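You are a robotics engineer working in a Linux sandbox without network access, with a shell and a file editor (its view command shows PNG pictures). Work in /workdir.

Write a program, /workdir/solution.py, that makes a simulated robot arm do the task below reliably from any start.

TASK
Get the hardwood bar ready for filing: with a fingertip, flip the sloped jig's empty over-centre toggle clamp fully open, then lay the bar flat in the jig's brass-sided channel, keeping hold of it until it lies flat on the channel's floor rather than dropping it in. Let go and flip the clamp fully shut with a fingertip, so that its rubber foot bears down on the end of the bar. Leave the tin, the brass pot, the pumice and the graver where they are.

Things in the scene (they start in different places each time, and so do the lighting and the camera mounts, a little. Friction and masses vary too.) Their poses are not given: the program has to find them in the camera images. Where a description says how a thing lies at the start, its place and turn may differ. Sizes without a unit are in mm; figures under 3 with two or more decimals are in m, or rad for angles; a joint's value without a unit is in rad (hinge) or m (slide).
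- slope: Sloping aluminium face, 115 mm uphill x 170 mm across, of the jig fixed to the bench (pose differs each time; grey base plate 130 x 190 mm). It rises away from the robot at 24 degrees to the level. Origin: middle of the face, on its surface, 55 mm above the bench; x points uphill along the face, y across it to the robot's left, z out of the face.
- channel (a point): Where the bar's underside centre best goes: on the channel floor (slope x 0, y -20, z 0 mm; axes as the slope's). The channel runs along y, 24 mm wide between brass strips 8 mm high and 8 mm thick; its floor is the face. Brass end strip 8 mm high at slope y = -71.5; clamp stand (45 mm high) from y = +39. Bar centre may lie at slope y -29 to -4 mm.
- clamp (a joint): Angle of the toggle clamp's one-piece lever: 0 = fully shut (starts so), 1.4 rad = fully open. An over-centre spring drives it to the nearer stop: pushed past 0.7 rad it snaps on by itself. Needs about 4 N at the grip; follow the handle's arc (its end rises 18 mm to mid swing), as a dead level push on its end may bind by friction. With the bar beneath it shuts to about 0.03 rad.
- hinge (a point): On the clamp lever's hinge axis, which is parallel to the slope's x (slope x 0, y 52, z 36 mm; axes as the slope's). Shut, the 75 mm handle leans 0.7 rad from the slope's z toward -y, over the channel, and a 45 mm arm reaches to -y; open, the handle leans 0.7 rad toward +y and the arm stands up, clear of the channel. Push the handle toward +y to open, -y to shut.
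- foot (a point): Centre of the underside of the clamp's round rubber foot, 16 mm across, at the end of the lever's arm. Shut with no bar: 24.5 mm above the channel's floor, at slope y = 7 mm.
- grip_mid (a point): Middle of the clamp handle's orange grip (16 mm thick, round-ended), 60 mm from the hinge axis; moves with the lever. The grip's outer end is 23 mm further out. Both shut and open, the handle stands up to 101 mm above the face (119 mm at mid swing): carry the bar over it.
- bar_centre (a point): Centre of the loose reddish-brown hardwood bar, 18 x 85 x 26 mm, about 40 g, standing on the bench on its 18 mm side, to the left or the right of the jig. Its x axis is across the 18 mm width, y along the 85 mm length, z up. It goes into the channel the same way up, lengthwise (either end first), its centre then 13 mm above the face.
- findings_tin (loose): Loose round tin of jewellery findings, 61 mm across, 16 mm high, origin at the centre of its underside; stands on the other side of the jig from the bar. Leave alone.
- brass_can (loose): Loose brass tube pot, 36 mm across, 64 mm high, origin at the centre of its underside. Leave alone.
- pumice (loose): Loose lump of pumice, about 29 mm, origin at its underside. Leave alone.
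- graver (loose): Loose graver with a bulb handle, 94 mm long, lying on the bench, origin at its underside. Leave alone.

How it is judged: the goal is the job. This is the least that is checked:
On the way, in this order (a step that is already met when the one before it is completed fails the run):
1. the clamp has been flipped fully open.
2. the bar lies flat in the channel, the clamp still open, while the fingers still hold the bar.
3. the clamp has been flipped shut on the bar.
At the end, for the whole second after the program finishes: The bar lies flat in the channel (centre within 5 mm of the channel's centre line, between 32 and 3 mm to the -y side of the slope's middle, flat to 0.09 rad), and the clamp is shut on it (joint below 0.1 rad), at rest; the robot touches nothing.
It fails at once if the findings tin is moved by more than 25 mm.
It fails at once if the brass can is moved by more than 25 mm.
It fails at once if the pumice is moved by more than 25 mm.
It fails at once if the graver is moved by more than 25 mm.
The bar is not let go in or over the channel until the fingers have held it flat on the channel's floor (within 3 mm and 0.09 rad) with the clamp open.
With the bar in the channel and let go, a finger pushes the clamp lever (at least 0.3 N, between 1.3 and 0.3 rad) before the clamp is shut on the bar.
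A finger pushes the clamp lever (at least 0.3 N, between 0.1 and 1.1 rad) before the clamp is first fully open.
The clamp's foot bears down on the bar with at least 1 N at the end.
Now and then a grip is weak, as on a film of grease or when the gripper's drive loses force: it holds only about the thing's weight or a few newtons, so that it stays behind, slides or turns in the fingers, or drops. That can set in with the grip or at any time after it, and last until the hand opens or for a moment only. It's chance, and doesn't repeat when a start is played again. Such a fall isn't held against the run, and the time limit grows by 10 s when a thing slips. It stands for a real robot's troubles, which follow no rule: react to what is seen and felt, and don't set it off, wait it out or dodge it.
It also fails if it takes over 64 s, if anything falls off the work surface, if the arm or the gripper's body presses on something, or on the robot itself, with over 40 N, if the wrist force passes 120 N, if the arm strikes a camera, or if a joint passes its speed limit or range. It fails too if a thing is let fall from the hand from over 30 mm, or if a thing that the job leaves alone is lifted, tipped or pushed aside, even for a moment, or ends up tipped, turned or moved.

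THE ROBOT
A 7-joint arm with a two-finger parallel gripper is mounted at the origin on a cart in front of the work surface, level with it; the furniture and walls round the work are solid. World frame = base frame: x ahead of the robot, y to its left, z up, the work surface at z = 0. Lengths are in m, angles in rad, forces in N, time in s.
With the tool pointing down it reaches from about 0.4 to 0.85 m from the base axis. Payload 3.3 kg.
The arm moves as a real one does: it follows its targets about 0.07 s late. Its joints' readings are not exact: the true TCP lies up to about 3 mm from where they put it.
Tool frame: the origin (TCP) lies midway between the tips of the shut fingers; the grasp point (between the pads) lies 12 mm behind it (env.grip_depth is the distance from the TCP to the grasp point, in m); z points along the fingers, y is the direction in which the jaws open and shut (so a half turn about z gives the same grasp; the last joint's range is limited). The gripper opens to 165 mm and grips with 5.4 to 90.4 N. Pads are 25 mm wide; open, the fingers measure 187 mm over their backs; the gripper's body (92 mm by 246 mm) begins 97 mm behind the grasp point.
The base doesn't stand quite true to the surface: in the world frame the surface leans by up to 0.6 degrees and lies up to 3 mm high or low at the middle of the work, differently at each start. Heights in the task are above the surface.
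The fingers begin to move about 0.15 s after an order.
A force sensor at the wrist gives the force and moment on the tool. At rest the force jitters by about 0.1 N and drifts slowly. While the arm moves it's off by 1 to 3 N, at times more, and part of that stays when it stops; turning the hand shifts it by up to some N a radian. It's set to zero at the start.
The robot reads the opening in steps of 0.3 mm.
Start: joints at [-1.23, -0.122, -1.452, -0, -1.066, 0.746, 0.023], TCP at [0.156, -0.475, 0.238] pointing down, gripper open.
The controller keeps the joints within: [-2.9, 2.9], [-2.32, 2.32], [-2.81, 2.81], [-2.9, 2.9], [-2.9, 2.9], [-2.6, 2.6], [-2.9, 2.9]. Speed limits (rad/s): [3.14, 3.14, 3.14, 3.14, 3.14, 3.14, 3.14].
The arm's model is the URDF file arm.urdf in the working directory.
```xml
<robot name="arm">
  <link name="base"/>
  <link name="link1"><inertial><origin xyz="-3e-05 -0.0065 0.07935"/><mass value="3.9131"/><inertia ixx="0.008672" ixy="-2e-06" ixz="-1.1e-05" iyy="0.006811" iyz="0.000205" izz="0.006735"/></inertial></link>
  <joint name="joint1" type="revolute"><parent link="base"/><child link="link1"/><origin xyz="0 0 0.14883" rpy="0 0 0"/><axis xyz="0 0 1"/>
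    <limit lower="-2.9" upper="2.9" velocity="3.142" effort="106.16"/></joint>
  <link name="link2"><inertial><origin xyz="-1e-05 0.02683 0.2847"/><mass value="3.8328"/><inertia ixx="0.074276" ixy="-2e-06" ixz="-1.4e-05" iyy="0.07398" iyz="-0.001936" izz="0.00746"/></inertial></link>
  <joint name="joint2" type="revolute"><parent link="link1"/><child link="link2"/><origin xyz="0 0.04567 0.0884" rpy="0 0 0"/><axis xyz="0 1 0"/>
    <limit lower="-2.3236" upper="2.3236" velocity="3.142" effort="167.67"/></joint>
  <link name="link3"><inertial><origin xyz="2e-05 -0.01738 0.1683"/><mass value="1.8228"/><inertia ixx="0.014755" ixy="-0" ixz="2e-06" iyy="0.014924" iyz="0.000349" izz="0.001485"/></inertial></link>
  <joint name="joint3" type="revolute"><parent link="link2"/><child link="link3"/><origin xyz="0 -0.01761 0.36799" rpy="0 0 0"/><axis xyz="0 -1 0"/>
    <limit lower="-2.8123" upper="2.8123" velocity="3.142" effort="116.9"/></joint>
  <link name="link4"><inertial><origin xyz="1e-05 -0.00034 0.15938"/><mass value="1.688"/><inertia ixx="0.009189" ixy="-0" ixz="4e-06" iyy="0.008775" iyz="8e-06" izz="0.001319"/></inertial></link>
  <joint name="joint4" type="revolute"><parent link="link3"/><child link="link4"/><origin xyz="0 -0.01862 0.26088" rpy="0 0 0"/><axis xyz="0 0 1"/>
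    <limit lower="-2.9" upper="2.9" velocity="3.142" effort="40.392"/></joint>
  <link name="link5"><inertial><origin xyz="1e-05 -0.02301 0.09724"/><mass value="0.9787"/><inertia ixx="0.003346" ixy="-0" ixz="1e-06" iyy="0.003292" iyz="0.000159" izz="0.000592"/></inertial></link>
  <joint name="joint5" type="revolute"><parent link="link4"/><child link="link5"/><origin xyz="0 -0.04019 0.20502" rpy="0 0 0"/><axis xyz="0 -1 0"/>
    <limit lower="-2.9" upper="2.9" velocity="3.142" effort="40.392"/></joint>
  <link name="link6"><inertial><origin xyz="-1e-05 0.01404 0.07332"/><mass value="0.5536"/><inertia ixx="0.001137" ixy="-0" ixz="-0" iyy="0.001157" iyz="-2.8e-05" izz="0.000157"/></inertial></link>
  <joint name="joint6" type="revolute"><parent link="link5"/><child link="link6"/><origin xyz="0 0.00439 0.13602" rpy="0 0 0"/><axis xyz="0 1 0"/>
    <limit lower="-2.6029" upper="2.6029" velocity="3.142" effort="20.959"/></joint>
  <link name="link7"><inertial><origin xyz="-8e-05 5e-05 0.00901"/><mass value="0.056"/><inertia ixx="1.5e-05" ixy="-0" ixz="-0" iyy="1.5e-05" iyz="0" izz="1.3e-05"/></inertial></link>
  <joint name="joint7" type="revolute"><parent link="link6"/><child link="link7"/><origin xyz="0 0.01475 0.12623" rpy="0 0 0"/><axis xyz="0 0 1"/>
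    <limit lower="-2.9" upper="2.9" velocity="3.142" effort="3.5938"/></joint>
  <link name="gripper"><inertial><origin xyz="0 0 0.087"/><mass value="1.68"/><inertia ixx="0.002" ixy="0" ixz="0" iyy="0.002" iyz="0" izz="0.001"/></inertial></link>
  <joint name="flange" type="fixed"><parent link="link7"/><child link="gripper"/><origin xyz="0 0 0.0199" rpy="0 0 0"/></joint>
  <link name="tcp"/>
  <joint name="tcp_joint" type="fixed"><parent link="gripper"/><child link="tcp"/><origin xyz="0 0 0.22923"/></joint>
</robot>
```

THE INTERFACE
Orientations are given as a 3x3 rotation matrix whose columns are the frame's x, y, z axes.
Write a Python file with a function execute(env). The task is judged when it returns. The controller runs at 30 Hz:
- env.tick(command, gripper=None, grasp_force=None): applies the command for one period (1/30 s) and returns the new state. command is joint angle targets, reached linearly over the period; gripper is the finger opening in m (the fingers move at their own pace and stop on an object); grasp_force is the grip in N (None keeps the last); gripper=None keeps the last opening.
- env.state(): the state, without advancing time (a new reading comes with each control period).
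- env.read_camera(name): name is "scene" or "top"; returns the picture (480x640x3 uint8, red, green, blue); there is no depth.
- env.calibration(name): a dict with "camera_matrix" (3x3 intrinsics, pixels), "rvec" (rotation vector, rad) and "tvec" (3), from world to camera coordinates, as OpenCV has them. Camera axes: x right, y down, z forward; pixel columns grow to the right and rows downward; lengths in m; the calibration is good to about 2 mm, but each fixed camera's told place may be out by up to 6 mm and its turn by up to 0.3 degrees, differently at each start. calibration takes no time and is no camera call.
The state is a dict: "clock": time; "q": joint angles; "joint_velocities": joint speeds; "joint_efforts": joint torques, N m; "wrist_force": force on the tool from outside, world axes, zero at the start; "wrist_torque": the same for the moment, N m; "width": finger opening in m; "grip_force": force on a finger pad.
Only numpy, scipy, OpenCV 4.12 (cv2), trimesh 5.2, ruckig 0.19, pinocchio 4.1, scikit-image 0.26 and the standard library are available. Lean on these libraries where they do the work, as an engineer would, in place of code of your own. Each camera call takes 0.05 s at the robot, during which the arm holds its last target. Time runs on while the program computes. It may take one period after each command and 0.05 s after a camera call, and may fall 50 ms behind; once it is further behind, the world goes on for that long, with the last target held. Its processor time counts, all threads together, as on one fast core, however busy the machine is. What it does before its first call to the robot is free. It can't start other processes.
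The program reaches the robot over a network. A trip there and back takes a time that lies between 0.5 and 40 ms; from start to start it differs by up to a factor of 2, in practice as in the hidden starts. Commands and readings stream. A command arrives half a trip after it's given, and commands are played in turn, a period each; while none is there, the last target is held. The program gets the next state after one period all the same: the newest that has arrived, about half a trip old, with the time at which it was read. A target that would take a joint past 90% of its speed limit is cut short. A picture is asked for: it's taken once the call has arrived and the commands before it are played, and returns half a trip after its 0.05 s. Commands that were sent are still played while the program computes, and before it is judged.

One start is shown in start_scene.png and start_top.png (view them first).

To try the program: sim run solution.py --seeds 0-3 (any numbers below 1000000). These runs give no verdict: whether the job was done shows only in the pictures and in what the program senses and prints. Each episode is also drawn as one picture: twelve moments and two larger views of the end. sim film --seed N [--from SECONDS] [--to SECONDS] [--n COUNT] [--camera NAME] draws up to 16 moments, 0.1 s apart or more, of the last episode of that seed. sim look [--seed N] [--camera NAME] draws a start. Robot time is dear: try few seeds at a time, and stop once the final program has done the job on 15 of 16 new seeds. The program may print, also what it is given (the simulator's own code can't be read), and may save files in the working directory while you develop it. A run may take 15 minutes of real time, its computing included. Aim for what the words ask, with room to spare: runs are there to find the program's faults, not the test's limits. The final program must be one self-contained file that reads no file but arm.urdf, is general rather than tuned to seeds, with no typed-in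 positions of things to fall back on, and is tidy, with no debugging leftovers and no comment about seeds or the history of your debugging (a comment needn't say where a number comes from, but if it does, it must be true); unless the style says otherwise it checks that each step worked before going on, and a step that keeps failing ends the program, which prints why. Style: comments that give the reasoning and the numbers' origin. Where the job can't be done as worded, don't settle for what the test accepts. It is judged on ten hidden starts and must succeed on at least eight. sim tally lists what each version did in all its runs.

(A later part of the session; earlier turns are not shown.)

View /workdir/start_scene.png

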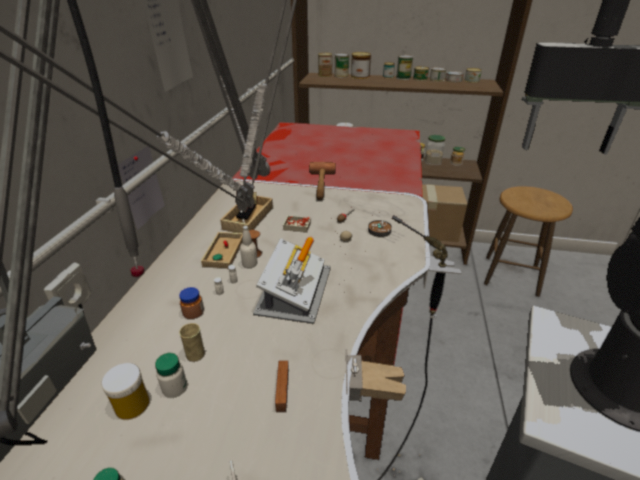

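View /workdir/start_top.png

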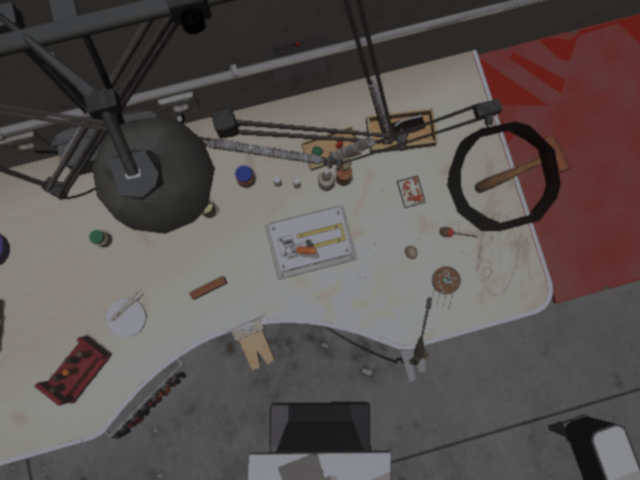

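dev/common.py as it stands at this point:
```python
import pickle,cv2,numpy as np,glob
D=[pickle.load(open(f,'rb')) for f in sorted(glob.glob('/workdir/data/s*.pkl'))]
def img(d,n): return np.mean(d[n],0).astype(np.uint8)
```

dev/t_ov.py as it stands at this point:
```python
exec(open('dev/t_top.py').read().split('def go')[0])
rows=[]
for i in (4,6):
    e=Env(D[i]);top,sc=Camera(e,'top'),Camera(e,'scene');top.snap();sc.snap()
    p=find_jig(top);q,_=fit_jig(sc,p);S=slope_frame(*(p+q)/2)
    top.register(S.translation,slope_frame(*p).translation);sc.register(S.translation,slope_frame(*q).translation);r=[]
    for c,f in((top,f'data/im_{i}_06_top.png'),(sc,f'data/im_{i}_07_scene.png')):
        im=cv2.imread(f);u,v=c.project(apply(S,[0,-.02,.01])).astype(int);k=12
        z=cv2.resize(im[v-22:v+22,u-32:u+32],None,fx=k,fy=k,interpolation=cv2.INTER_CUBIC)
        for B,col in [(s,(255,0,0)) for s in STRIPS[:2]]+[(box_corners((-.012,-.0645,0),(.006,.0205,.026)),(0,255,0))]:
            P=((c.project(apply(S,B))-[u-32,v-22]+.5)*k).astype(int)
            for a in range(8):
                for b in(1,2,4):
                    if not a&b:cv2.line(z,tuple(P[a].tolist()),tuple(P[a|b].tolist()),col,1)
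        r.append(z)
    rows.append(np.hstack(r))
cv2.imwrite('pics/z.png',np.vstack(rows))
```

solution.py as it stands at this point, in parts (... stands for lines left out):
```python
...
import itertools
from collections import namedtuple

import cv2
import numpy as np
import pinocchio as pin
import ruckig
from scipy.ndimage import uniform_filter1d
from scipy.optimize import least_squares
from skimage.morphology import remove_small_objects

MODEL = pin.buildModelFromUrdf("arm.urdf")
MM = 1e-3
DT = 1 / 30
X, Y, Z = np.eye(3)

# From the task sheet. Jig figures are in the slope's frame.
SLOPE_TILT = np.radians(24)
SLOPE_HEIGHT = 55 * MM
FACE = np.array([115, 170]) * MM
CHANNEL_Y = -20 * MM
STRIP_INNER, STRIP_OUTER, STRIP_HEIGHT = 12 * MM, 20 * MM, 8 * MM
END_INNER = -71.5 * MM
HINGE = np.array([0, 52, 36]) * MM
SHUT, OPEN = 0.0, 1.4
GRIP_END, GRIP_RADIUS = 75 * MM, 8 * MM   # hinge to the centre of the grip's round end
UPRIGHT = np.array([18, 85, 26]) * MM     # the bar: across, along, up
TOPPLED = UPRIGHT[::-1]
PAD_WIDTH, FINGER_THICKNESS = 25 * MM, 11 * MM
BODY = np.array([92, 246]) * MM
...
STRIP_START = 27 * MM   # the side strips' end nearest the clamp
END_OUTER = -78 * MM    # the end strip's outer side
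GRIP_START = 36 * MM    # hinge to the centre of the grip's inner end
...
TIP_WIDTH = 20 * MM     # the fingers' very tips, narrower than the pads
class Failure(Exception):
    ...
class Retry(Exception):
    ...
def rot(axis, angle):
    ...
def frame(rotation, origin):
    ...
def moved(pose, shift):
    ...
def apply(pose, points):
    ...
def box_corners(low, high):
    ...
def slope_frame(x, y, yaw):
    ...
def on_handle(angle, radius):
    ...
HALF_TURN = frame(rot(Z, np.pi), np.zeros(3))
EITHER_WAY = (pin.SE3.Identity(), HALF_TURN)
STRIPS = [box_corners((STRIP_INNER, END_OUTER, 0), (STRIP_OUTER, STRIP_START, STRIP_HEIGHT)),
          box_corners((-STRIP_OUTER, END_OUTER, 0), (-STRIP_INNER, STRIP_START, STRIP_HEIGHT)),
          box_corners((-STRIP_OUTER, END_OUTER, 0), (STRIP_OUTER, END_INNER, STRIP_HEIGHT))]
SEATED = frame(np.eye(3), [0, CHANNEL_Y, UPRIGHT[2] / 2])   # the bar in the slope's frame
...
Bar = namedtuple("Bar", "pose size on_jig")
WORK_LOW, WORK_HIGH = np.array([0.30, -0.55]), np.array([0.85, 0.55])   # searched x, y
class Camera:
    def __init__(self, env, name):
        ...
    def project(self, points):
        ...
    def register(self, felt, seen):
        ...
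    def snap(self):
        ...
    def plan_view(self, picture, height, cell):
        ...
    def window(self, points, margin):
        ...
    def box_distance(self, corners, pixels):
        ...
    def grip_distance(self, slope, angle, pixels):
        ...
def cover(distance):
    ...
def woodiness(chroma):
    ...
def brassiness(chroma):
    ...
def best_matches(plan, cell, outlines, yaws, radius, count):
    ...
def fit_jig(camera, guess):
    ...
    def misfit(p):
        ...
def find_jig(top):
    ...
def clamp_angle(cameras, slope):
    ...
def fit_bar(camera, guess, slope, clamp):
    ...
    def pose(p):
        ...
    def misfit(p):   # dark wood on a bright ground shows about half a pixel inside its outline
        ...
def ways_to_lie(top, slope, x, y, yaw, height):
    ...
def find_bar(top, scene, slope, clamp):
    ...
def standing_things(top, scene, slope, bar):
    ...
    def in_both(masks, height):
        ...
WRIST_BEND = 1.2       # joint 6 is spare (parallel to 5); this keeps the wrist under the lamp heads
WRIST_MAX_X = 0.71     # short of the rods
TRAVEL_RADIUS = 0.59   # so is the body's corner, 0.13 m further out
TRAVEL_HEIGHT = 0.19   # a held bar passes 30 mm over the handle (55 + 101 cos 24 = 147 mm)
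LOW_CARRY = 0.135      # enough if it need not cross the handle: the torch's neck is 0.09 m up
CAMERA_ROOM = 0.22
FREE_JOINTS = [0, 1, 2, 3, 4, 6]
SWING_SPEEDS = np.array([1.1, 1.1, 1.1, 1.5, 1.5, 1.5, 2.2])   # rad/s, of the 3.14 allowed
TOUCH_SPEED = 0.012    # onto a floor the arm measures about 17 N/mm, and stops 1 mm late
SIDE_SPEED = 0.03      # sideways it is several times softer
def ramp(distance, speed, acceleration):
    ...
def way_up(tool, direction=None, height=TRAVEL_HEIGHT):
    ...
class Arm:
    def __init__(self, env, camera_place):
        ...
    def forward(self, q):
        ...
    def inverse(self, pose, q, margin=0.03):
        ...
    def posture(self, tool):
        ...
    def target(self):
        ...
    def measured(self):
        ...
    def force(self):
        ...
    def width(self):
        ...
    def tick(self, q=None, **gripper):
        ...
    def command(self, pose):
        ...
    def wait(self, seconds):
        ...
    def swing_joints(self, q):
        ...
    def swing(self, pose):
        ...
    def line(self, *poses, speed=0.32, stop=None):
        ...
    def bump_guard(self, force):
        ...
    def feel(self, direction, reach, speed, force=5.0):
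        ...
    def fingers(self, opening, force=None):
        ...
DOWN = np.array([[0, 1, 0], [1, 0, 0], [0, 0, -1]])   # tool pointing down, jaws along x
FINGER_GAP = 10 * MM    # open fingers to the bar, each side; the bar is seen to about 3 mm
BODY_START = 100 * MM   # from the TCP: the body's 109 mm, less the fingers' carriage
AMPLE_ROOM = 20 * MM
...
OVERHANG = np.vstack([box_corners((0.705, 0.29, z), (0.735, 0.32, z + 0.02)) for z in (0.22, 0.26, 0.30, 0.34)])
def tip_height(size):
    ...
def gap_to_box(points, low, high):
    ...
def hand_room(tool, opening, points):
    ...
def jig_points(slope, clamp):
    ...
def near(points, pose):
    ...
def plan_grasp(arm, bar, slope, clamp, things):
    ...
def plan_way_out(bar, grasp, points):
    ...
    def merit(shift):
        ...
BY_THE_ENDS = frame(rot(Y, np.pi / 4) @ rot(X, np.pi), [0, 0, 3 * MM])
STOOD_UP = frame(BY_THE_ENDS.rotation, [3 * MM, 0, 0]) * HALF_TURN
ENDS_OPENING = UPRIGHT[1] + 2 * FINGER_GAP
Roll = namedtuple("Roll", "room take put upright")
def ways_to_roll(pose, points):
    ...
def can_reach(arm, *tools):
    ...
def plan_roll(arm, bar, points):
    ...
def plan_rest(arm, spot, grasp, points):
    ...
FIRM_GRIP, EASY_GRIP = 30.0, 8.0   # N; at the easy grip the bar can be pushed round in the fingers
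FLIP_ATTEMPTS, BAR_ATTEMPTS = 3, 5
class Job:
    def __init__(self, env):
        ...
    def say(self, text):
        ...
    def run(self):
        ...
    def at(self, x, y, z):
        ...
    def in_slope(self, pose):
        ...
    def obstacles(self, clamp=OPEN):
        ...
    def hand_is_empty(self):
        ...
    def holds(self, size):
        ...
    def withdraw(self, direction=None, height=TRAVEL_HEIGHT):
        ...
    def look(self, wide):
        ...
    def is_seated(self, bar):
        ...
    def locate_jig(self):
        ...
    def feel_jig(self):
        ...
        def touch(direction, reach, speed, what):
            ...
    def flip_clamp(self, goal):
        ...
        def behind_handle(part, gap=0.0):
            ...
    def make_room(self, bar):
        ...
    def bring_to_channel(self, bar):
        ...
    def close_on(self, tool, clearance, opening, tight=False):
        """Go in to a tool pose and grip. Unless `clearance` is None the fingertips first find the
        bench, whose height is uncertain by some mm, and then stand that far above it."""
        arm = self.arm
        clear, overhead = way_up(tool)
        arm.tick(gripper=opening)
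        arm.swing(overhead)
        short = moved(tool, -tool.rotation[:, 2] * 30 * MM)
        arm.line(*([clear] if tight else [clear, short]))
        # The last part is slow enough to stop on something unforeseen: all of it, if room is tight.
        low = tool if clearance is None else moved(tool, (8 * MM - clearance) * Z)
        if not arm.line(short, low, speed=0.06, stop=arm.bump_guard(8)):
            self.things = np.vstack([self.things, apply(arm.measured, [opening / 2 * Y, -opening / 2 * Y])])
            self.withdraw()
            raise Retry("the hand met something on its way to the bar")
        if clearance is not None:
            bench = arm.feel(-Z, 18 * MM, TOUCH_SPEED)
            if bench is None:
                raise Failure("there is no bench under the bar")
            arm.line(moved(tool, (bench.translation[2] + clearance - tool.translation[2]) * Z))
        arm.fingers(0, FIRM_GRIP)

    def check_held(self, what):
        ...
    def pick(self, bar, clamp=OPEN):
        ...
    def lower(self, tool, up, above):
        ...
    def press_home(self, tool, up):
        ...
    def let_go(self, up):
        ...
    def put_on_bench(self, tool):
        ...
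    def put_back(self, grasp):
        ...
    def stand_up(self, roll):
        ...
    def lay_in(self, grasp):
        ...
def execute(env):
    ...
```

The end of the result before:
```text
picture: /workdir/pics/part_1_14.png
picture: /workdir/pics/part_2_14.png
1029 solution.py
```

```bash
cd /workdir; python - <<'E'
import sys;sys.path.insert(0,'dev')
from common import *
d=D[5]
def up(im,k):return cv2.resize(np.clip(255*(im/255.)**.6,0,255).astype(np.uint8)[...,::-1],None,fx=k,fy=k,interpolation=cv2.INTER_CUBIC)
a=up(img(d,'top')[:260,:280],4);b=up(img(d,'scene')[:,:280],3)
def grid(im,k):
    for x in range(0,im.shape[1]//k,20):cv2.putText(im,str(x),(x*k,12),0,.4,(0,255,255));cv2.line(im,(x*k,14),(x*k,22),(0,255,255))
    for y in range(20,im.shape[0]//k,20):cv2.putText(im,str(y),(10,y*k+4),0,.4,(0,255,255));cv2.line(im,(0,y*k),(8,y*k),(0,255,255))
grid(a,4);grid(b,3)
cv2.imwrite('pics/z.png',np.hstack([np.vstack([a,np.zeros((400,1120,3),np.uint8)]),b]))
E
python - <<'E'
import sys;sys.path.insert(0,'/workdir');import os;os.chdir('/workdir')
from solution import *
class E:
    def state(s):return dict(q=[.5,-.3,-2,0,0,1.2,0])
a=Arm(E(),np.zeros(3))
for off,lean in((0,0),(-.026,12)):
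  for w in EITHER_WAY:
    T=frame(rot(Z,2.513),[.591,.41,.013])*w*frame(rot(X,np.radians(lean))@DOWN,[0,off,0])
    for P in (T,*way_up(T)):
        q=a.inverse(P,a.q,-9);a.forward(q);print(off,lean,P.translation.round(3),[a.data.oMi[j].translation.round(3).tolist() for j in(5,6,7)])
E
```

View /workdir/pics/z.png

View /workdir/pics/part_2_14.png

```text
0 0 [0.591 0.41  0.013] [[0.499, 0.321, 0.438], [0.6, 0.398, 0.388], [0.591, 0.41, 0.262]]
0 0 [0.591 0.41  0.147] [[0.499, 0.321, 0.572], [0.6, 0.398, 0.522], [0.591, 0.41, 0.396]]
0 0 [0.485 0.336 0.19 ] [[0.393, 0.246, 0.615], [0.493, 0.324, 0.565], [0.485, 0.336, 0.439]]
0 0 [0.591 0.41  0.013] [[0.499, 0.321, 0.438], [0.6, 0.398, 0.388], [0.591, 0.41, 0.262]]
0 0 [0.591 0.41  0.147] [[0.499, 0.321, 0.572], [0.6, 0.398, 0.522], [0.591, 0.41, 0.396]]
0 0 [0.485 0.336 0.19 ] [[0.393, 0.246, 0.615], [0.493, 0.324, 0.565], [0.485, 0.336, 0.439]]
-0.026 12 [0.606 0.431 0.013] [[0.564, 0.402, 0.431], [0.661, 0.483, 0.381], [0.637, 0.473, 0.257]]
-0.026 12 [0.623 0.454 0.147] [[0.58, 0.426, 0.565], [0.678, 0.506, 0.515], [0.653, 0.496, 0.391]]
-0.026 12 [0.477 0.347 0.19 ] [[0.435, 0.318, 0.608], [0.532, 0.399, 0.558], [0.507, 0.389, 0.434]]
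-0.026 12 [0.576 0.389 0.013] [[0.426, 0.239, 0.403], [0.537, 0.313, 0.379], [0.545, 0.347, 0.257]]
-0.026 12 [0.559 0.366 0.147] [[0.409, 0.216, 0.537], [0.521, 0.29, 0.513], [0.529, 0.324, 0.391]]
-0.026 12 [0.494 0.323 0.19 ] [[0.344, 0.173, 0.58], [0.455, 0.247, 0.556], [0.463, 0.281, 0.434]]
```

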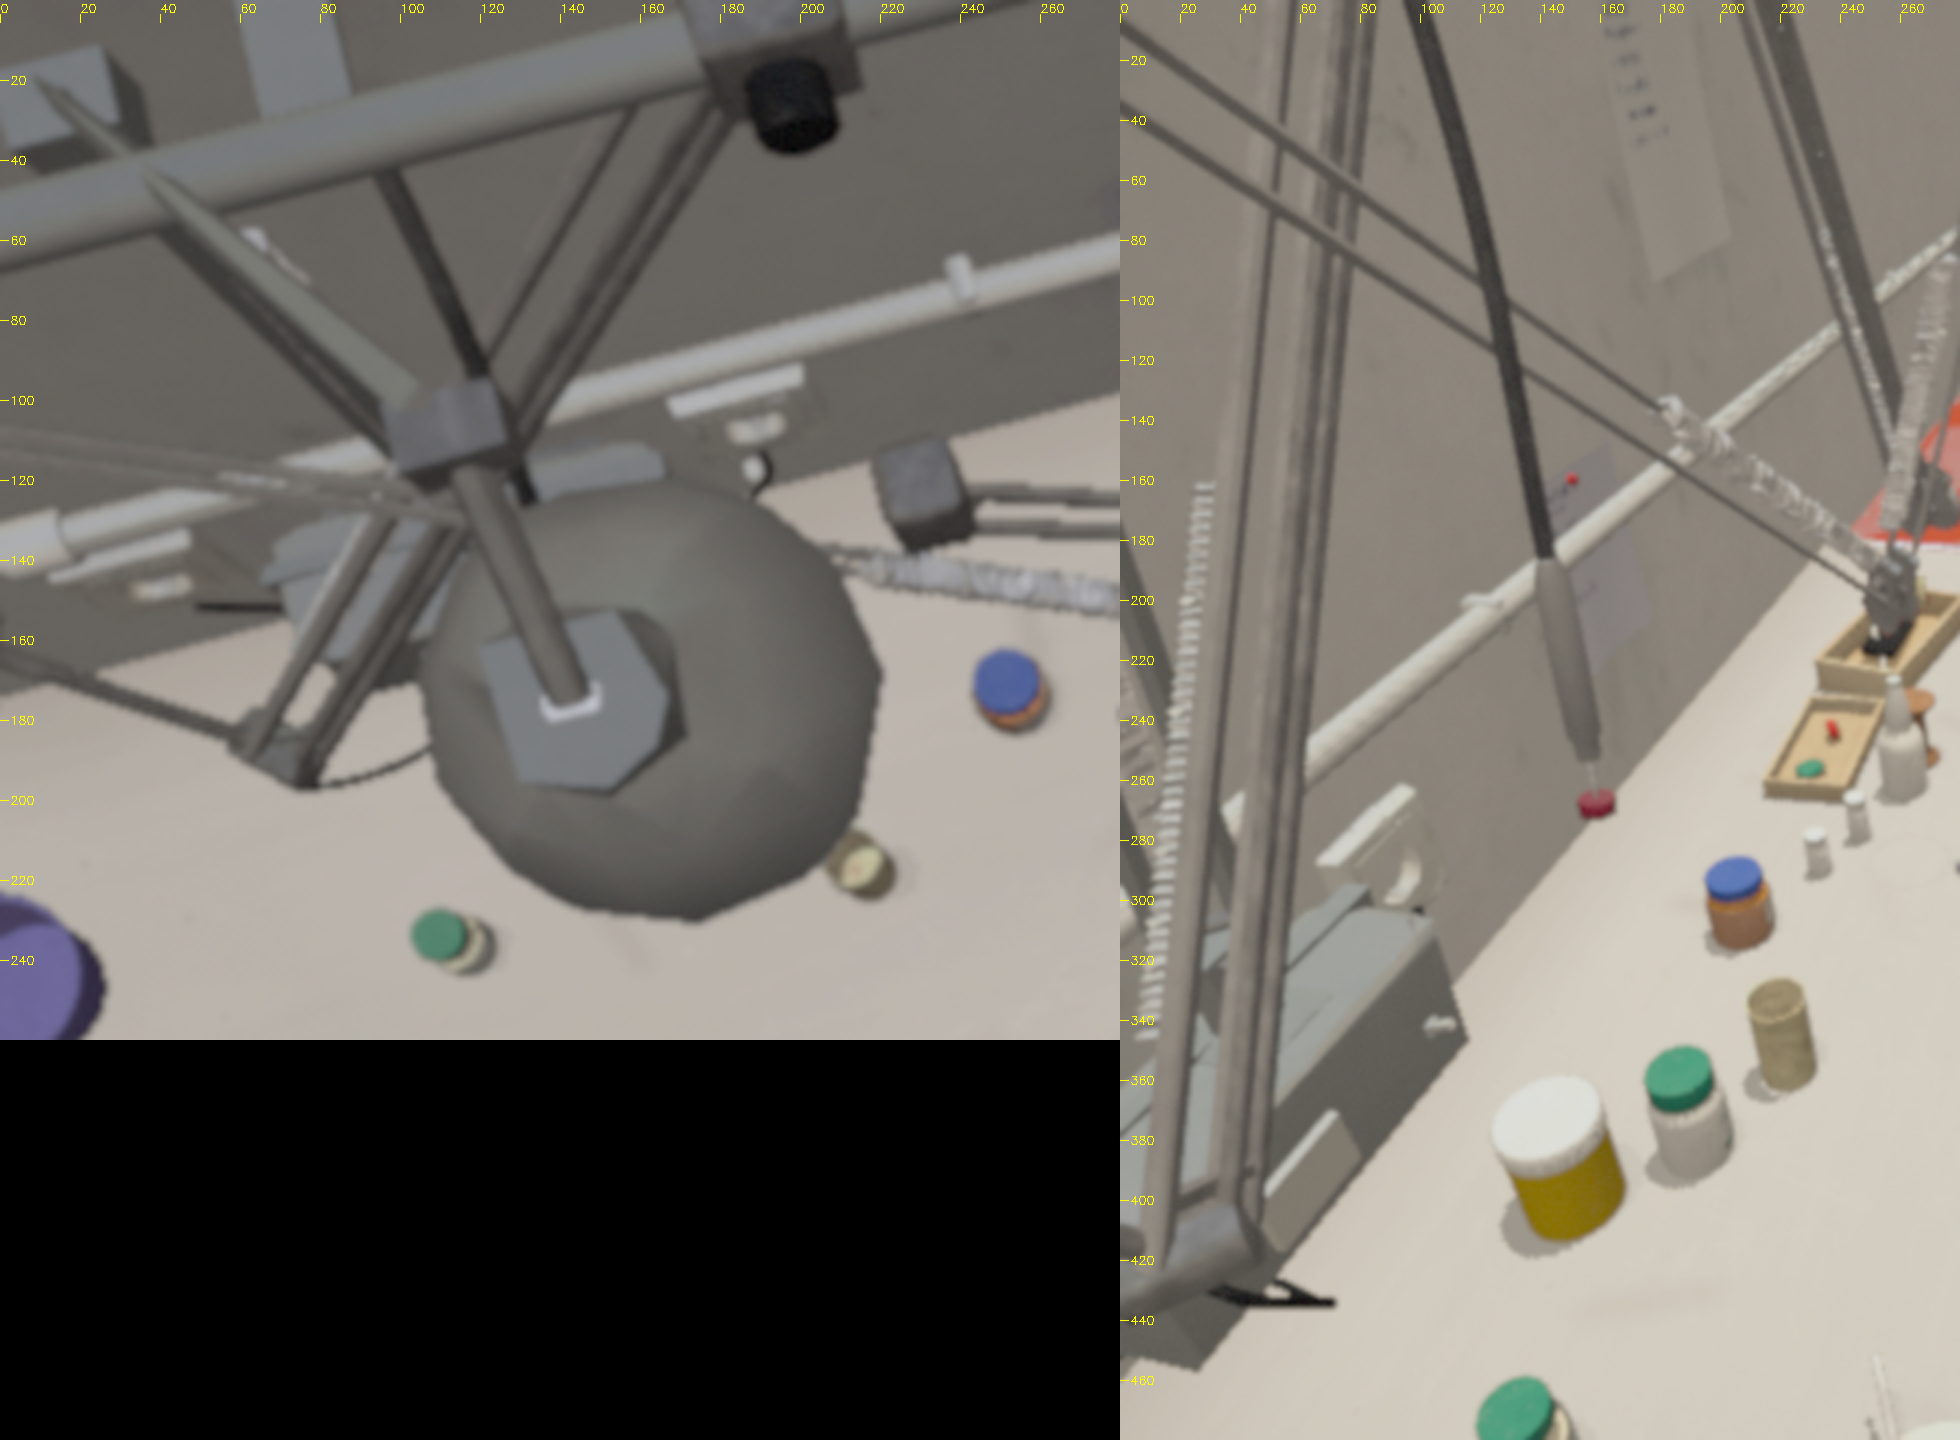

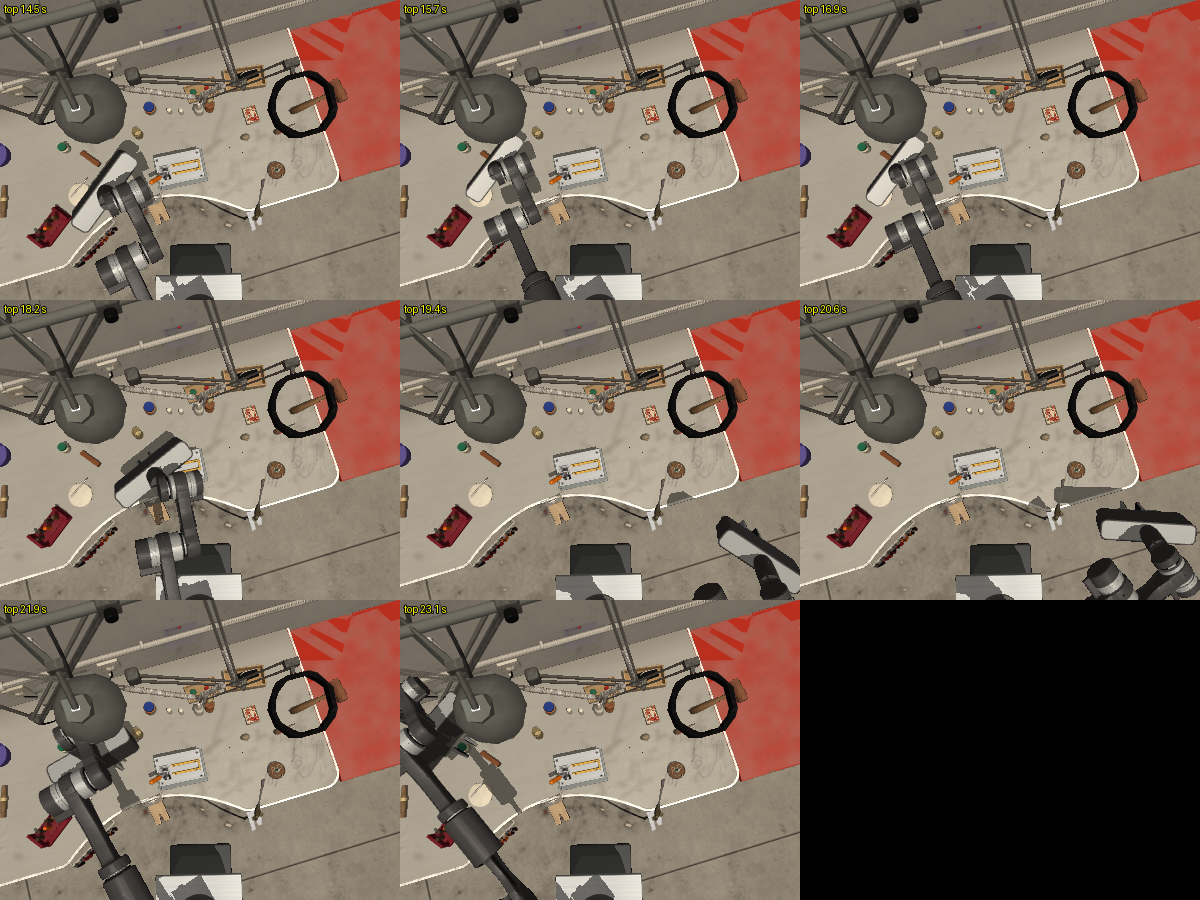

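```bash
cd /workdir; python - <<'E'
import sys;sys.path.insert(0,'dev')
from common import *
def ray(c,uv):
    R=cv2.Rodrigues(c['rvec'])[0];o=-R.T@c['tvec'];d=R.T@np.linalg.solve(c['camera_matrix'],[*uv,1]);return o,d/np.linalg.norm(d)
d=D[5]
def plane(c,a,b):
    o,u=ray(c,a);_,v=ray(c,b);return o,np.cross(u,v)
for n,t,s in(('front tubes',((76,192),(180,28)),((40,410),(58,200),(75,0))),('back tube',((63,186),(158,28)),((12,420),(52,0))),('cable',((97,42),(131,124)),((97,0),(143,187),(159,268))),('Lrod',((210,142),(115,128)),((250,198),(75,85),(0,35)))):
    o,nn=plane(d['top_cal'],*t)
    for uv in s:
        a,u=ray(d['scene_cal'],uv);print(n,(a+u*((o-a)@nn)/(u@nn)).round(3))
E
sed -n '/^# =* Arm/,/^# =* The job/p' solution.py; wc -l solution.py; grep -c '^$' solution.py
```

```text
front tubes [0.734 0.523 0.158]
front tubes [0.814 0.362 0.352]
front tubes [0.905 0.182 0.569]
back tube [0.734 0.55  0.175]
back tube [0.911 0.213 0.571]
cable [0.736 0.281 0.577]
cable [0.708 0.311 0.369]
cable [0.697 0.33  0.254]
Lrod [0.767 0.01  0.195]
Lrod [0.739 0.337 0.499]
Lrod [0.733 0.397 0.556]
# =============================== Arm ===============================
# The bench's fixed furniture bounds the room above it. Triangulated from the pictures, the lamps'
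# heads are about 0.67 m up and their rods rise behind the jig at x = 0.72 to 0.77 m.

WRIST_BEND = 1.2       # joint 6 is spare (parallel to 5); this keeps the wrist under the lamp heads
WRIST_MAX_X = 0.71     # short of the rods
TRAVEL_RADIUS = 0.59   # so is the body's corner, 0.13 m further out
TRAVEL_HEIGHT = 0.19   # a held bar passes 30 mm over the handle (55 + 101 cos 24 = 147 mm)
LOW_CARRY = 0.135      # enough if it need not cross the handle: the torch's neck is 0.09 m up
CAMERA_ROOM = 0.22
FREE_JOINTS = [0, 1, 2, 3, 4, 6]
SWING_SPEEDS = np.array([1.1, 1.1, 1.1, 1.5, 1.5, 1.5, 2.2])   # rad/s, of the 3.14 allowed
TOUCH_SPEED = 0.012    # onto a floor the arm measures about 17 N/mm, and stops 1 mm late
SIDE_SPEED = 0.03      # sideways it is several times softer


def ramp(distance, speed, acceleration):
    """Distances covered at each control period of a jerk-limited move from rest to rest."""
    move = ruckig.InputParameter(1)
    move.target_position = [distance]
    move.max_velocity, move.max_acceleration, move.max_jerk = [speed], [acceleration], [8 * acceleration]
    path = ruckig.Trajectory(1)
    ruckig.Ruckig(1).calculate(move, path)
    return np.array([path.at_time(min(t, path.duration))[0][0]
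                     for t in np.arange(DT, path.duration + 1.001 * DT, DT)])


def way_up(tool, direction=None, height=TRAVEL_HEIGHT):
    """Two poses that lead from a tool pose to where travel is safe: back along the tool's axis
    (or `direction`) to the handle's height, then up and in toward the base."""
    direction = -tool.rotation[:, 2] if direction is None else direction
    clear = moved(tool, direction * max(min(0.147, height) - tool.translation[2], 0) / direction[2])
    xy = clear.translation[:2]
    return clear, frame(tool.rotation, [*xy * min(1, TRAVEL_RADIUS / np.linalg.norm(xy)), height])


class Arm:
    def __init__(self, env, camera_place):
        self.env, self.camera_place = env, camera_place
        self.data = MODEL.createData()
        self.tcp = MODEL.getFrameId("tcp")
        self.state = env.state()
        self.q = np.array(self.state["q"])   # the last target sent

    def forward(self, q):
        pin.framesForwardKinematics(MODEL, self.data, q)
        return self.data.oMf[self.tcp].copy()

    def inverse(self, pose, q, margin=0.03):
        """Joint angles for a tool pose, by Newton's method from q; None if out of reach."""
        q = q.copy()
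        outward = pose.translation[:2] / np.linalg.norm(pose.translation[:2])
        # A tool that points back at the base needs the wrist bent that much further.
        q[5] = WRIST_BEND + max(0, np.arcsin(np.clip(-pose.rotation[:2, 2] @ outward, -1, 1)))
        for _ in range(60):
            now = self.forward(q)
            error = np.r_[pose.translation - now.translation, pin.log3(pose.rotation @ now.rotation.T)]
            if np.linalg.norm(error) < 1e-6:
                q[6] = (q[6] + np.pi) % (2 * np.pi) - np.pi
                return q if np.all(np.abs(q) < MODEL.upperPositionLimit - margin) else None
            jacobian = pin.computeFrameJacobian(MODEL, self.data, q, self.tcp, pin.LOCAL_WORLD_ALIGNED)
            step = np.linalg.lstsq(jacobian[:, FREE_JOINTS], error, rcond=1e-4)[0]
            q[FREE_JOINTS] += step * min(1, 0.4 / np.abs(step).max())
        return None

    def posture(self, tool):
        """Joint angles at a tool pose, if it and its way up are safely within reach; else None."""
        q, last = self.q, None
        for pose in (*way_up(tool)[::-1], tool):
            q = self.inverse(pose, q, margin=0.15)
            if q is None or (last is not None and abs(q[6] - last[6]) > 1):
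                return None
            last = q
            wrist = np.array([self.data.oMi[joint].translation for joint in (4, 5, 6, 7)])
            if wrist[:, 0].max() > WRIST_MAX_X or np.linalg.norm(wrist - self.camera_place, axis=1).min() < CAMERA_ROOM:
                return None
        return q

    @property
    def target(self):
        return self.forward(self.q)

    @property
    def measured(self):
        return self.forward(np.array(self.state["q"]))

    @property
    def force(self):
        return np.array(self.state["wrist_force"])

    @property
    def width(self):
        return self.state["width"]

    def tick(self, q=None, **gripper):
        if q is not None:
            self.q = q
        self.state = self.env.tick(self.q, **gripper)

    def command(self, pose):
        q = self.inverse(pose, self.q)
        if q is None or np.abs(q - self.q).max() > 2.8 * DT:
            raise Failure(f"the arm cannot follow its path at {pose.translation.round(3)}")
        self.tick(q)

    def wait(self, seconds):
        for _ in range(round(seconds / DT)):
            self.tick()

    def swing_joints(self, q):
        start, span = self.q, np.max(np.abs(q - self.q) / SWING_SPEEDS) + 1e-9
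        for s in ramp(span, 1, 2.5):
            self.tick(start + (q - start) * s / span)

    def swing(self, pose):
        """Move in joint space, for the long ways at travel height."""
        q = self.inverse(pose, self.q)
        if q is None:
            raise Failure(f"{pose.translation.round(3)} is out of the arm's reach")
        self.swing_joints(q)

    def line(self, *poses, speed=0.32, stop=None):
        """Move through the poses' places in straight lines, corners rounded, without turning.
        Returns False if stop() cut the move short."""
        start = self.target
        corners = np.array([pose.translation for pose in (start, *poses)])
        lengths = np.r_[0, np.cumsum(np.linalg.norm(np.diff(corners, axis=0), axis=1) + 1e-9)]
        covered = ramp(lengths[-1], speed, 1.2)
        if len(poses) > 1:
            covered = np.pad(covered, 2, mode="edge")
        places = np.column_stack([np.interp(covered, lengths, c) for c in corners.T])
        if len(poses) > 1:
            places = uniform_filter1d(places, 5, axis=0, mode="nearest")
        for place in places:
            self.command(frame(start.rotation, place))
            if stop and stop():
                return False
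        return True

    def bump_guard(self, force):
        """A stop() that fires once the wrist force has changed by this much."""
        unloaded = self.force
        return lambda: np.linalg.norm(self.force - unloaded) > force

    def feel(self, direction, reach, speed, force=5.0):
        """Move until something pushes back; returns the tool's pose there, or None after `reach`.

        The wrist sensor is off by up to 3 N while the arm moves, so a push only counts if it is
        still there once the arm has stopped. The arm is left pressing.
        """
        self.wait(0.15)
        start, unloaded = self.target, self.force
        for s in np.arange(speed * DT, reach + speed * DT, speed * DT):
            self.command(moved(start, direction * s))
            if (unloaded - self.force) @ direction > force:
                self.wait(0.15)
                if (unloaded - self.force) @ direction > 0.8 * force:
                    return self.measured
        return None

    def fingers(self, opening, force=None):
        """Open or close the fingers and wait, for 2 s at most, until they have stopped."""
        self.tick(gripper=opening, grasp_force=force)
        self.wait(0.25)   # they start 0.15 s after the order
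        widths = [np.inf] * 3
        while abs(self.width - widths[-3]) > 0.4 * MM and len(widths) < 2 / DT:
            widths.append(self.width)
            self.tick()


# =============================== Grasp planning ===============================

DOWN = np.array([[0, 1, 0], [1, 0, 0], [0, 0, -1]])   # tool pointing down, jaws along x
FINGER_GAP = 10 * MM    # open fingers to the bar, each side; the bar is seen to about 3 mm
BODY_START = 100 * MM   # from the TCP: the body's 109 mm, less the fingers' carriage
AMPLE_ROOM = 20 * MM
# Keep-out round the pendant drill that hangs over the back left of the bench, as far up as the
# hand's body rises before it draws in. A lamp hides it from the top camera, so it cannot be
# found at run time; this is triangulated from the scene camera's pictures, to about 20 mm.
OVERHANG = np.vstack([box_corners((0.705, 0.29, z), (0.735, 0.32, z + 0.02)) for z in (0.22, 0.26, 0.30, 0.34)])


def tip_height(size):
    """Fingertips above the bar's underside. Upright, that is 4 mm clear of the strips."""
    return size[2] - 14 * MM if size is UPRIGHT else size[2] - 11 * MM


def gap_to_box(points, low, high):
    """Smallest distance from the points to a box, negative by the depth if any is inside."""
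    outside = np.maximum(np.array(low) - points, points - np.array(high))
    gaps = np.linalg.norm(np.maximum(outside, 0), axis=1) + np.minimum(outside.max(1), 0)
    return gaps.min(initial=np.inf)


def hand_room(tool, opening, points):
    """Room round the fingers and the body, all the way in along the tool's axis."""
    local = apply(tool.inverse(), points)
    x, y = PAD_WIDTH / 2, opening / 2 + FINGER_THICKNESS
    return min(gap_to_box(local, (-x, -y, -1), (x, y, 0)),
               gap_to_box(local, (*-BODY / 2, -1), (*BODY / 2, -BODY_START)))


def jig_points(slope, clamp):
    """Points on the parts of the jig that a hand could strike."""
    steps = np.linspace(-0.5, 0.5, 17)
    rim = [(*FACE * p, 0) for a in steps for b in (-0.5, 0.5) for p in ((a, b), (b, a))]
    handle = [on_handle(clamp, r) + GRIP_RADIUS * side
              for r in np.linspace(0, GRIP_END, 10) for side in (X, -X, Y, -Y, Z)]
    # The stand begins at y = 39; the raised foot ends up at y = 33, z = 82.
    stand = np.vstack([box_corners((-15, 39, 20), (15, 65, 45)), box_corners((-8, 32, 74), (8, 50, 90))])
    return apply(slope, np.vstack([rim, handle, stand * MM]))


def near(points, pose):
    return points[np.linalg.norm(points[:, :2] - pose.translation[:2], axis=1) < 0.25]


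def plan_grasp(arm, bar, slope, clamp, things):
    """Choose a grasp with room both at the bar and at the channel.

    Upright and central is best; the hand moves along the bar and leans only as far as its
    neighbours make it. It always leans toward the bar's -y end, away from the clamp, and so
    settles which end goes first. Returns the bar turned that way, the tool's pose in the bar's
    frame, and the room.
    """
    at_bar, at_jig = near(np.vstack([things, jig_points(slope, clamp)]), bar.pose), near(things, slope)
    opening = bar.size[0] + 2 * FINGER_GAP
    options = []
    for offset, lean in itertools.product(np.array([0, -13, 13, -26]) * MM, np.radians([0, 12, 24, 36])):
        height = tip_height(bar.size) + TIP_WIDTH / 2 * np.sin(lean) - bar.size[2] / 2
        grasp = frame(rot(X, lean) @ DOWN, [0, offset, height])
        jig_room = hand_room(slope * SEATED * grasp, opening, at_jig) if lean else np.inf
        for way in EITHER_WAY:
            pose = bar.pose * way
            room = min(hand_room(pose * grasp, opening, at_bar), jig_room)
            merit = min(room, AMPLE_ROOM) - 0.15 * abs(offset) - 6 * MM * lean
            options += [(merit, pose, grasp * turn, room) for turn in EITHER_WAY]
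    reachable = []
    for merit, pose, grasp, room in sorted(options, key=lambda option: -option[0]):
        if reachable and merit < reachable[0][0] - 0.5 * MM:
            break
        pick, place = arm.posture(pose * grasp), arm.posture(slope * SEATED * grasp)
        if pick is not None and place is not None:
            turning = abs(pick[6] - arm.q[6]) + abs(place[6] - pick[6])
            reachable.append((merit, turning, bar._replace(pose=pose), grasp, room))
    if not reachable:
        raise Failure("the bar is out of the arm's reach")
    return min(reachable, key=lambda option: option[1])[2:]


def plan_way_out(bar, grasp, points):
    """Shift along the bar's support, zero if possible, after which bar and hand can rise."""
    points = apply(bar.pose.inverse(), near(points, bar.pose))
    points = points[points[:, 2] > -bar.size[2] / 2 + 2 * MM]   # not what it rests on
    # There is no point in asking for more room than the grasp has. The jig is known exactly.
    enough = np.clip(hand_room(grasp, bar.size[0], points), 3 * MM, (3 if bar.on_jig else 12) * MM)

    def merit(shift):
        path = [shift * part + 10 * MM * Z for part in (0.33, 0.67, 1)]
        rise = [shift + height * Z for height in np.arange(25, 126, 25) * MM]
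        room = min([hand_room(moved(grasp, s), bar.size[0], points) for s in path + rise]
                   + [gap_to_box(points - s, -bar.size / 2, bar.size / 2) for s in path]
                   + [gap_to_box(points - shift, -bar.size / 2, bar.size / 2 + TRAVEL_HEIGHT * Z)])
        return min(room, enough) - 0.04 * np.linalg.norm(shift)

    shifts = [np.zeros(3)]
    if merit(shifts[0]) < enough:
        shifts += [rot(Z, heading) @ X * length for length in (0.025, 0.05, 0.075)
                   for heading in np.radians(np.arange(0, 360, 45))]
    return bar.pose.rotation @ max(shifts, key=merit)


# A toppled bar is stood up by taking it by its ends with the hand leaning 45 degrees: half a turn
# of the hand about its own axis then rolls the bar by a quarter turn. Tool poses in the bar's
# frame before and after; the fingers' lower corners stay 3 mm or more above the bench.
BY_THE_ENDS = frame(rot(Y, np.pi / 4) @ rot(X, np.pi), [0, 0, 3 * MM])
STOOD_UP = frame(BY_THE_ENDS.rotation, [3 * MM, 0, 0]) * HALF_TURN
ENDS_OPENING = UPRIGHT[1] + 2 * FINGER_GAP


Roll = namedtuple("Roll", "room take put upright")


def ways_to_roll(pose, points):
    """Ways to stand up a toppled bar with the hand on its +x side, which must face the base
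    more or less. Where joint 7 runs out, the bar may also be swung round a little."""
    if pose.rotation[:2, 0] @ pose.translation[:2] > 0:
        return
    take = pose * BY_THE_ENDS
    take_room = hand_room(take, ENDS_OPENING, points)
    for swing in np.radians([0, 30, -30]):
        upright = pose * frame(rot(Z, swing), (UPRIGHT[2] - TOPPLED[2]) / 2 * Z)
        put = upright * STOOD_UP
        room = min(take_room, hand_room(put, ENDS_OPENING, points), AMPLE_ROOM) - 2 * MM * abs(swing)
        for turn in EITHER_WAY:
            yield Roll(room, take * turn, put * turn, Bar(upright, UPRIGHT, False))


def can_reach(arm, *tools):
    return all(arm.posture(tool) is not None for tool in tools)


def plan_roll(arm, bar, points):
    """The roomiest way to stand the bar up where it lies; None if it is too cramped there."""
    rolls = [roll for way in EITHER_WAY for roll in ways_to_roll(bar.pose * way, near(points, bar.pose))]
    return next((roll for roll in sorted(rolls, key=lambda roll: -roll.room)
                 if roll.room > 4 * MM and can_reach(arm, roll.take, roll.put)), None)


def plan_rest(arm, spot, grasp, points):
    """Where to put a toppled bar down, at `spot` or a little further in from the bench's edge,
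    so that it can be stood up. Returns the tool's pose for putting it down, and the roll."""
    points = near(points, frame(np.eye(3), spot))
    to_base = np.arctan2(-spot[1], -spot[0])
    shifts = np.array([(0, 0, 0), (40, 0, 0), (80, 0, 0), (80, 40, 0), (80, -40, 0)]) * MM
    options = []
    for shift, heading in itertools.product(shifts, np.radians([30, -30, 55, -55, 80, -80])):
        pose = frame(rot(Z, to_base + heading), spot + shift + TOPPLED[2] / 2 * Z)
        rolls = list(ways_to_roll(pose, points))
        for put in (pose * way * grasp for way in EITHER_WAY):
            room = hand_room(put, TOPPLED[0] + 2 * FINGER_GAP, points)
            bother = 3 * MM * abs(heading) + 0.05 * np.linalg.norm(shift)
            options += [(min(room, roll.room) - bother, put, roll) for roll in rolls]
    for _, put, roll in sorted(options, key=lambda option: -option[0]):
        if can_reach(arm, put, roll.take, roll.put):
            return put, roll
    raise Failure("there is no room to stand the toppled bar up")


# =============================== The job ===============================
1029 solution.py
171
```

```bash
cd /workdir; python - <<'E'
s=open('solution.py').read()
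def R(a,b):
    global s
    assert s.count(a)==1,a
    s=s.replace(a,b)
R("""# The bench's fixed furniture bounds the room above it. Triangulated from the pictures, the lamps'
# heads are about 0.67 m up and their rods rise behind the jig at x = 0.72 to 0.77 m.

WRIST_BEND = 1.2       # joint 6 is spare (parallel to 5); this keeps the wrist under the lamp heads
WRIST_MAX_X = 0.71     # short of the rods
TRAVEL_RADIUS = 0.59   # so is the body's corner, 0.13 m further out
""","""# The room's fixed fittings bound the space over the bench. They are thin, grey and partly hidden
# by one another, so they were triangulated by hand from the pictures, to about 20 mm. They serve
# only as keep-outs. The lamps' heads are about 0.67 m up; these rods rise along the back.
FITTINGS = np.vstack([np.linspace(a, b, 30) for a, b in [
    ((0.767, 0.010, 0.19), (0.733, 0.397, 0.56)),     # lamp arm rising to the left
    ((0.765, -0.035, 0.19), (0.700, -0.130, 0.55)),   # lamp arm rising to the right
    ((0.734, 0.523, 0.16), (0.905, 0.182, 0.57)),     # lamp arm from the far left
    ((0.695, 0.330, 0.22), (0.705, 0.315, 0.58)),     # pendant drill, as near as it may hang
    ((0.725, 0.300, 0.22), (0.735, 0.285, 0.58))]])   # and as far

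WRIST_BEND = 1.4       # joint 6 is spare (parallel to 5); this keeps the wrist under the lamp heads
WRIST_MAX_X = 0.71     # in front of the rods
WRIST_ROOM = 0.09      # from a wrist joint's centre to any of them
TRAVEL_RADIUS = 0.59   # keeps the body's corner, 0.13 m further out, in front of them too
""")
R("""        # A tool that points back at the base needs the wrist bent that much further.
        q[5] = WRIST_BEND + max(0, np.arcsin(np.clip(-pose.rotation[:2, 2] @ outward, -1, 1)))
""","""        # A tool that points back at the base needs the wrist bent that much further; one that
        # points away needs less, or the elbow folds up to its limit.
        backward = np.arcsin(np.clip(-pose.rotation[:2, 2] @ outward, -1, 1))
        q[5] = WRIST_BEND + max(backward, backward / 2)
""")
R("""            if wrist[:, 0].max() > WRIST_MAX_X or np.linalg.norm(wrist - self.camera_place, axis=1).min() < CAMERA_ROOM:
                return None
""","""            if (wrist[:, 0].max() > WRIST_MAX_X or cdist(wrist, FITTINGS).min() < WRIST_ROOM
                    or cdist(wrist, [self.camera_place]).min() < CAMERA_ROOM):
                return None
""")
R("from scipy.optimize import least_squares\n","from scipy.optimize import least_squares\nfrom scipy.spatial.distance import cdist\n")
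a=s.index("# Keep-out round the pendant");b=s.index("\n\n\ndef tip_height")
s=s[:a]+"OVERHANG = FITTINGS[FITTINGS[:, 2] < 0.37]   # as far up as the body rises before it draws in"+s[b:]
R("(8 * MM - clearance) * Z","(11 * MM - clearance) * Z")
R("arm.feel(-Z, 18 * MM","arm.feel(-Z, 22 * MM")
R("np.linalg.norm(points[:, :2] - pose.translation[:2], axis=1) < 0.25]","np.linalg.norm(points[:, :2] - pose.translation[:2], axis=1) < 0.3]")
R("FINGER_GAP\n\n\nRoll =","FINGER_GAP\nRoll =")
open('solution.py','w').write(s)
E
cat >> dev/t_off.py <<'E'
    qs=[arm.inverse(P,arm.q) for P in way_up(b2.pose*g)]+[arm.inverse(moved(S*SEATED*g,.124*Z),arm.q)];m=[];mf=[]
    for qa,qb in ((qs[0],qs[1]),(qs[1],qs[2])):
        for u in np.linspace(0,1,25):
            T=arm.forward(qa+(qb-qa)*u);w=np.array([arm.data.oMi[j].translation for j in(4,5,6)])
            disc=lambda c,r,z:np.hypot(np.maximum(np.linalg.norm(w[:,:2]-c,axis=1)-r,0),z-w[:,2]).min()
            m.append(min(disc([.575,.19],.075,.67),disc([.615,-.235],.07,.68)));mf.append(gap_to_box(apply(T.inverse(),FITTINGS),(-.046,-.123,-.21),(.046,.123,-.109)))
    print('      lamp heads %.0f  body-fittings %.0f'%(min(m)*1e3,min(mf)*1e3))
E
OMP_NUM_THREADS=1 python dev/t_off.py | paste - - | cut -c1-200
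```

```text
0 [ 0.539 -0.403  0.013] 0.98 0.0 0.0 off 0.0 lean 0 room 41 [0. 0. 0.] q7 1.9 t 0.17 0.13 rest 20 direct 6 t 0.42	      lamp heads 136  body-fittings 51
1 [ 0.595 -0.284  0.013] 0.99 0.0 0.0 off 0.0 lean 0 room 35 [0. 0. 0.] q7 1.3 t 0.19 0.16 rest 20 direct 6 t 0.46	      lamp heads 117  body-fittings 68
2 [ 0.481 -0.228  0.013] 0.99 0.0 0.0 off -0.026 lean 24 room 22 [0.02  0.016 0.   ] q7 2.1 t 0.24 0.12 rest 19 direct - t 0.07	      lamp heads 137  body-fittings 83
3 [ 0.615 -0.253  0.013] 0.99 0.0 0.0 off 0.0 lean 0 room 34 [0. 0. 0.] q7 1.4 t 0.18 0.11 rest 3 direct 7 t 0.33	      lamp heads 115  body-fittings 63
4 [ 0.515 -0.331  0.013] 0.98 0.04 0.0 off 0.0 lean 0 room 47 [0. 0. 0.] q7 1.9 t 0.17 0.10 rest 20 direct 20 t 0.28	      lamp heads 130  body-fittings 47
5 [0.537 0.172 0.013] 0.99 0.0 0.0 off -0.013 lean 12 room 29 [0. 0. 0.] q7 1.8 t 0.17 0.06 rest 20 direct - t 0.14	      lamp heads 88  body-fittings 38
6 [0.52  0.286 0.013] 0.98 0.0 0.0 off 0.0 lean 0 room 57 [0. 0. 0.] q7 1.8 t 0.15 0.04 rest 20 direct - t 0.11	      lamp heads 105  body-fittings 77
7 [ 0.579 -0.395  0.013] 0.99 0.0 0.0 off 0.0 lean 0 room 37 [0. 0. 0.] q7 2.3 t 0.13 0.13 rest 11 direct - t 0.40	      lamp heads 123  body-fittings 92
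8 [0.486 0.203 0.013] 0.99 0.0 0.0 off 0.0 lean 0 room 39 [0. 0. 0.] q7 1.5 t 0.13 0.05 rest 9 direct - t 0.12	      lamp heads 105  body-fittings 29
9 [0.609 0.255 0.013] 0.99 0.0 0.0 off -0.013 lean 36 room 11 [ 0.025 -0.001  0.   ] q7 1.8 t 0.13 0.22 rest -4 direct - t 0.15	      lamp heads 174  body-fittings 112
10 [ 0.502 -0.222  0.013] 0.99 0.0 0.0 off -0.013 lean 24 room 21 [0.011 0.023 0.   ] q7 1.9 t 0.14 0.08 rest 19 direct - t 0.05	      lamp heads 122  body-fittings 91
11 [0.477 0.273 0.013] 0.99 0.0 0.0 off 0.0 lean 12 room 21 [0. 0. 0.] q7 1.9 t 0.15 0.06 rest 20 direct - t 0.12	      lamp heads 113  body-fittings 50
12 [ 0.623 -0.249  0.013] 0.99 0.0 0.0 off 0.0 lean 0 room 37 [0. 0. 0.] q7 2.1 t 0.12 0.11 rest 17 direct - t 0.30	      lamp heads 114  body-fittings 63
13 [ 0.598 -0.259  0.013] 0.99 0.0 0.0 off -0.013 lean 12 room 19 [0. 0. 0.] q7 1.8 t 0.19 0.12 rest 9 direct - t 0.32	      lamp heads 144  body-fittings 39
14 [0.591 0.41  0.013] 0.99 0.0 0.0 off 0.0 lean 24 room 31 [-0.004  0.025  0.   ] q7 1.7 t 0.14 0.11 rest 20 direct - t 0.07	      lamp heads 164  body-fittings 58
15 [0.463 0.326 0.013] 0.98 0.0 0.0 off 0.0 lean 0 room 43 [0. 0. 0.] q7 2.1 t 0.14 0.04 rest 20 direct - t 0.10	      lamp heads 109  body-fittings 97
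16 [ 0.629 -0.224  0.013] 0.99 0.0 0.0 off 0.0 lean 0 room 26 [0. 0. 0.] q7 1.8 t 0.14 0.07 rest -3 direct - t 0.20	      lamp heads 115  body-fittings 39
17 [0.434 0.334 0.013] 0.99 0.0 0.0 off 0.0 lean 0 room 50 [0. 0. 0.] q7 1.8 t 0.14 0.04 rest 20 direct - t 0.09	      lamp heads 115  body-fittings 58
18 [0.57  0.279 0.013] 0.99 0.0 0.0 off -0.026 lean 0 room -8 [0.05  0.004 0.   ] q7 2.3 t 0.14 0.21 rest 20 direct - t 0.14	      lamp heads 105  body-fittings 42
19 [0.589 0.402 0.013] 0.99 0.0 0.0 off 0.0 lean 12 room 28 [-0.023  0.009  0.   ] q7 2.2 t 0.14 0.12 rest 20 direct - t 0.08	      lamp heads 108  body-fittings 27
```

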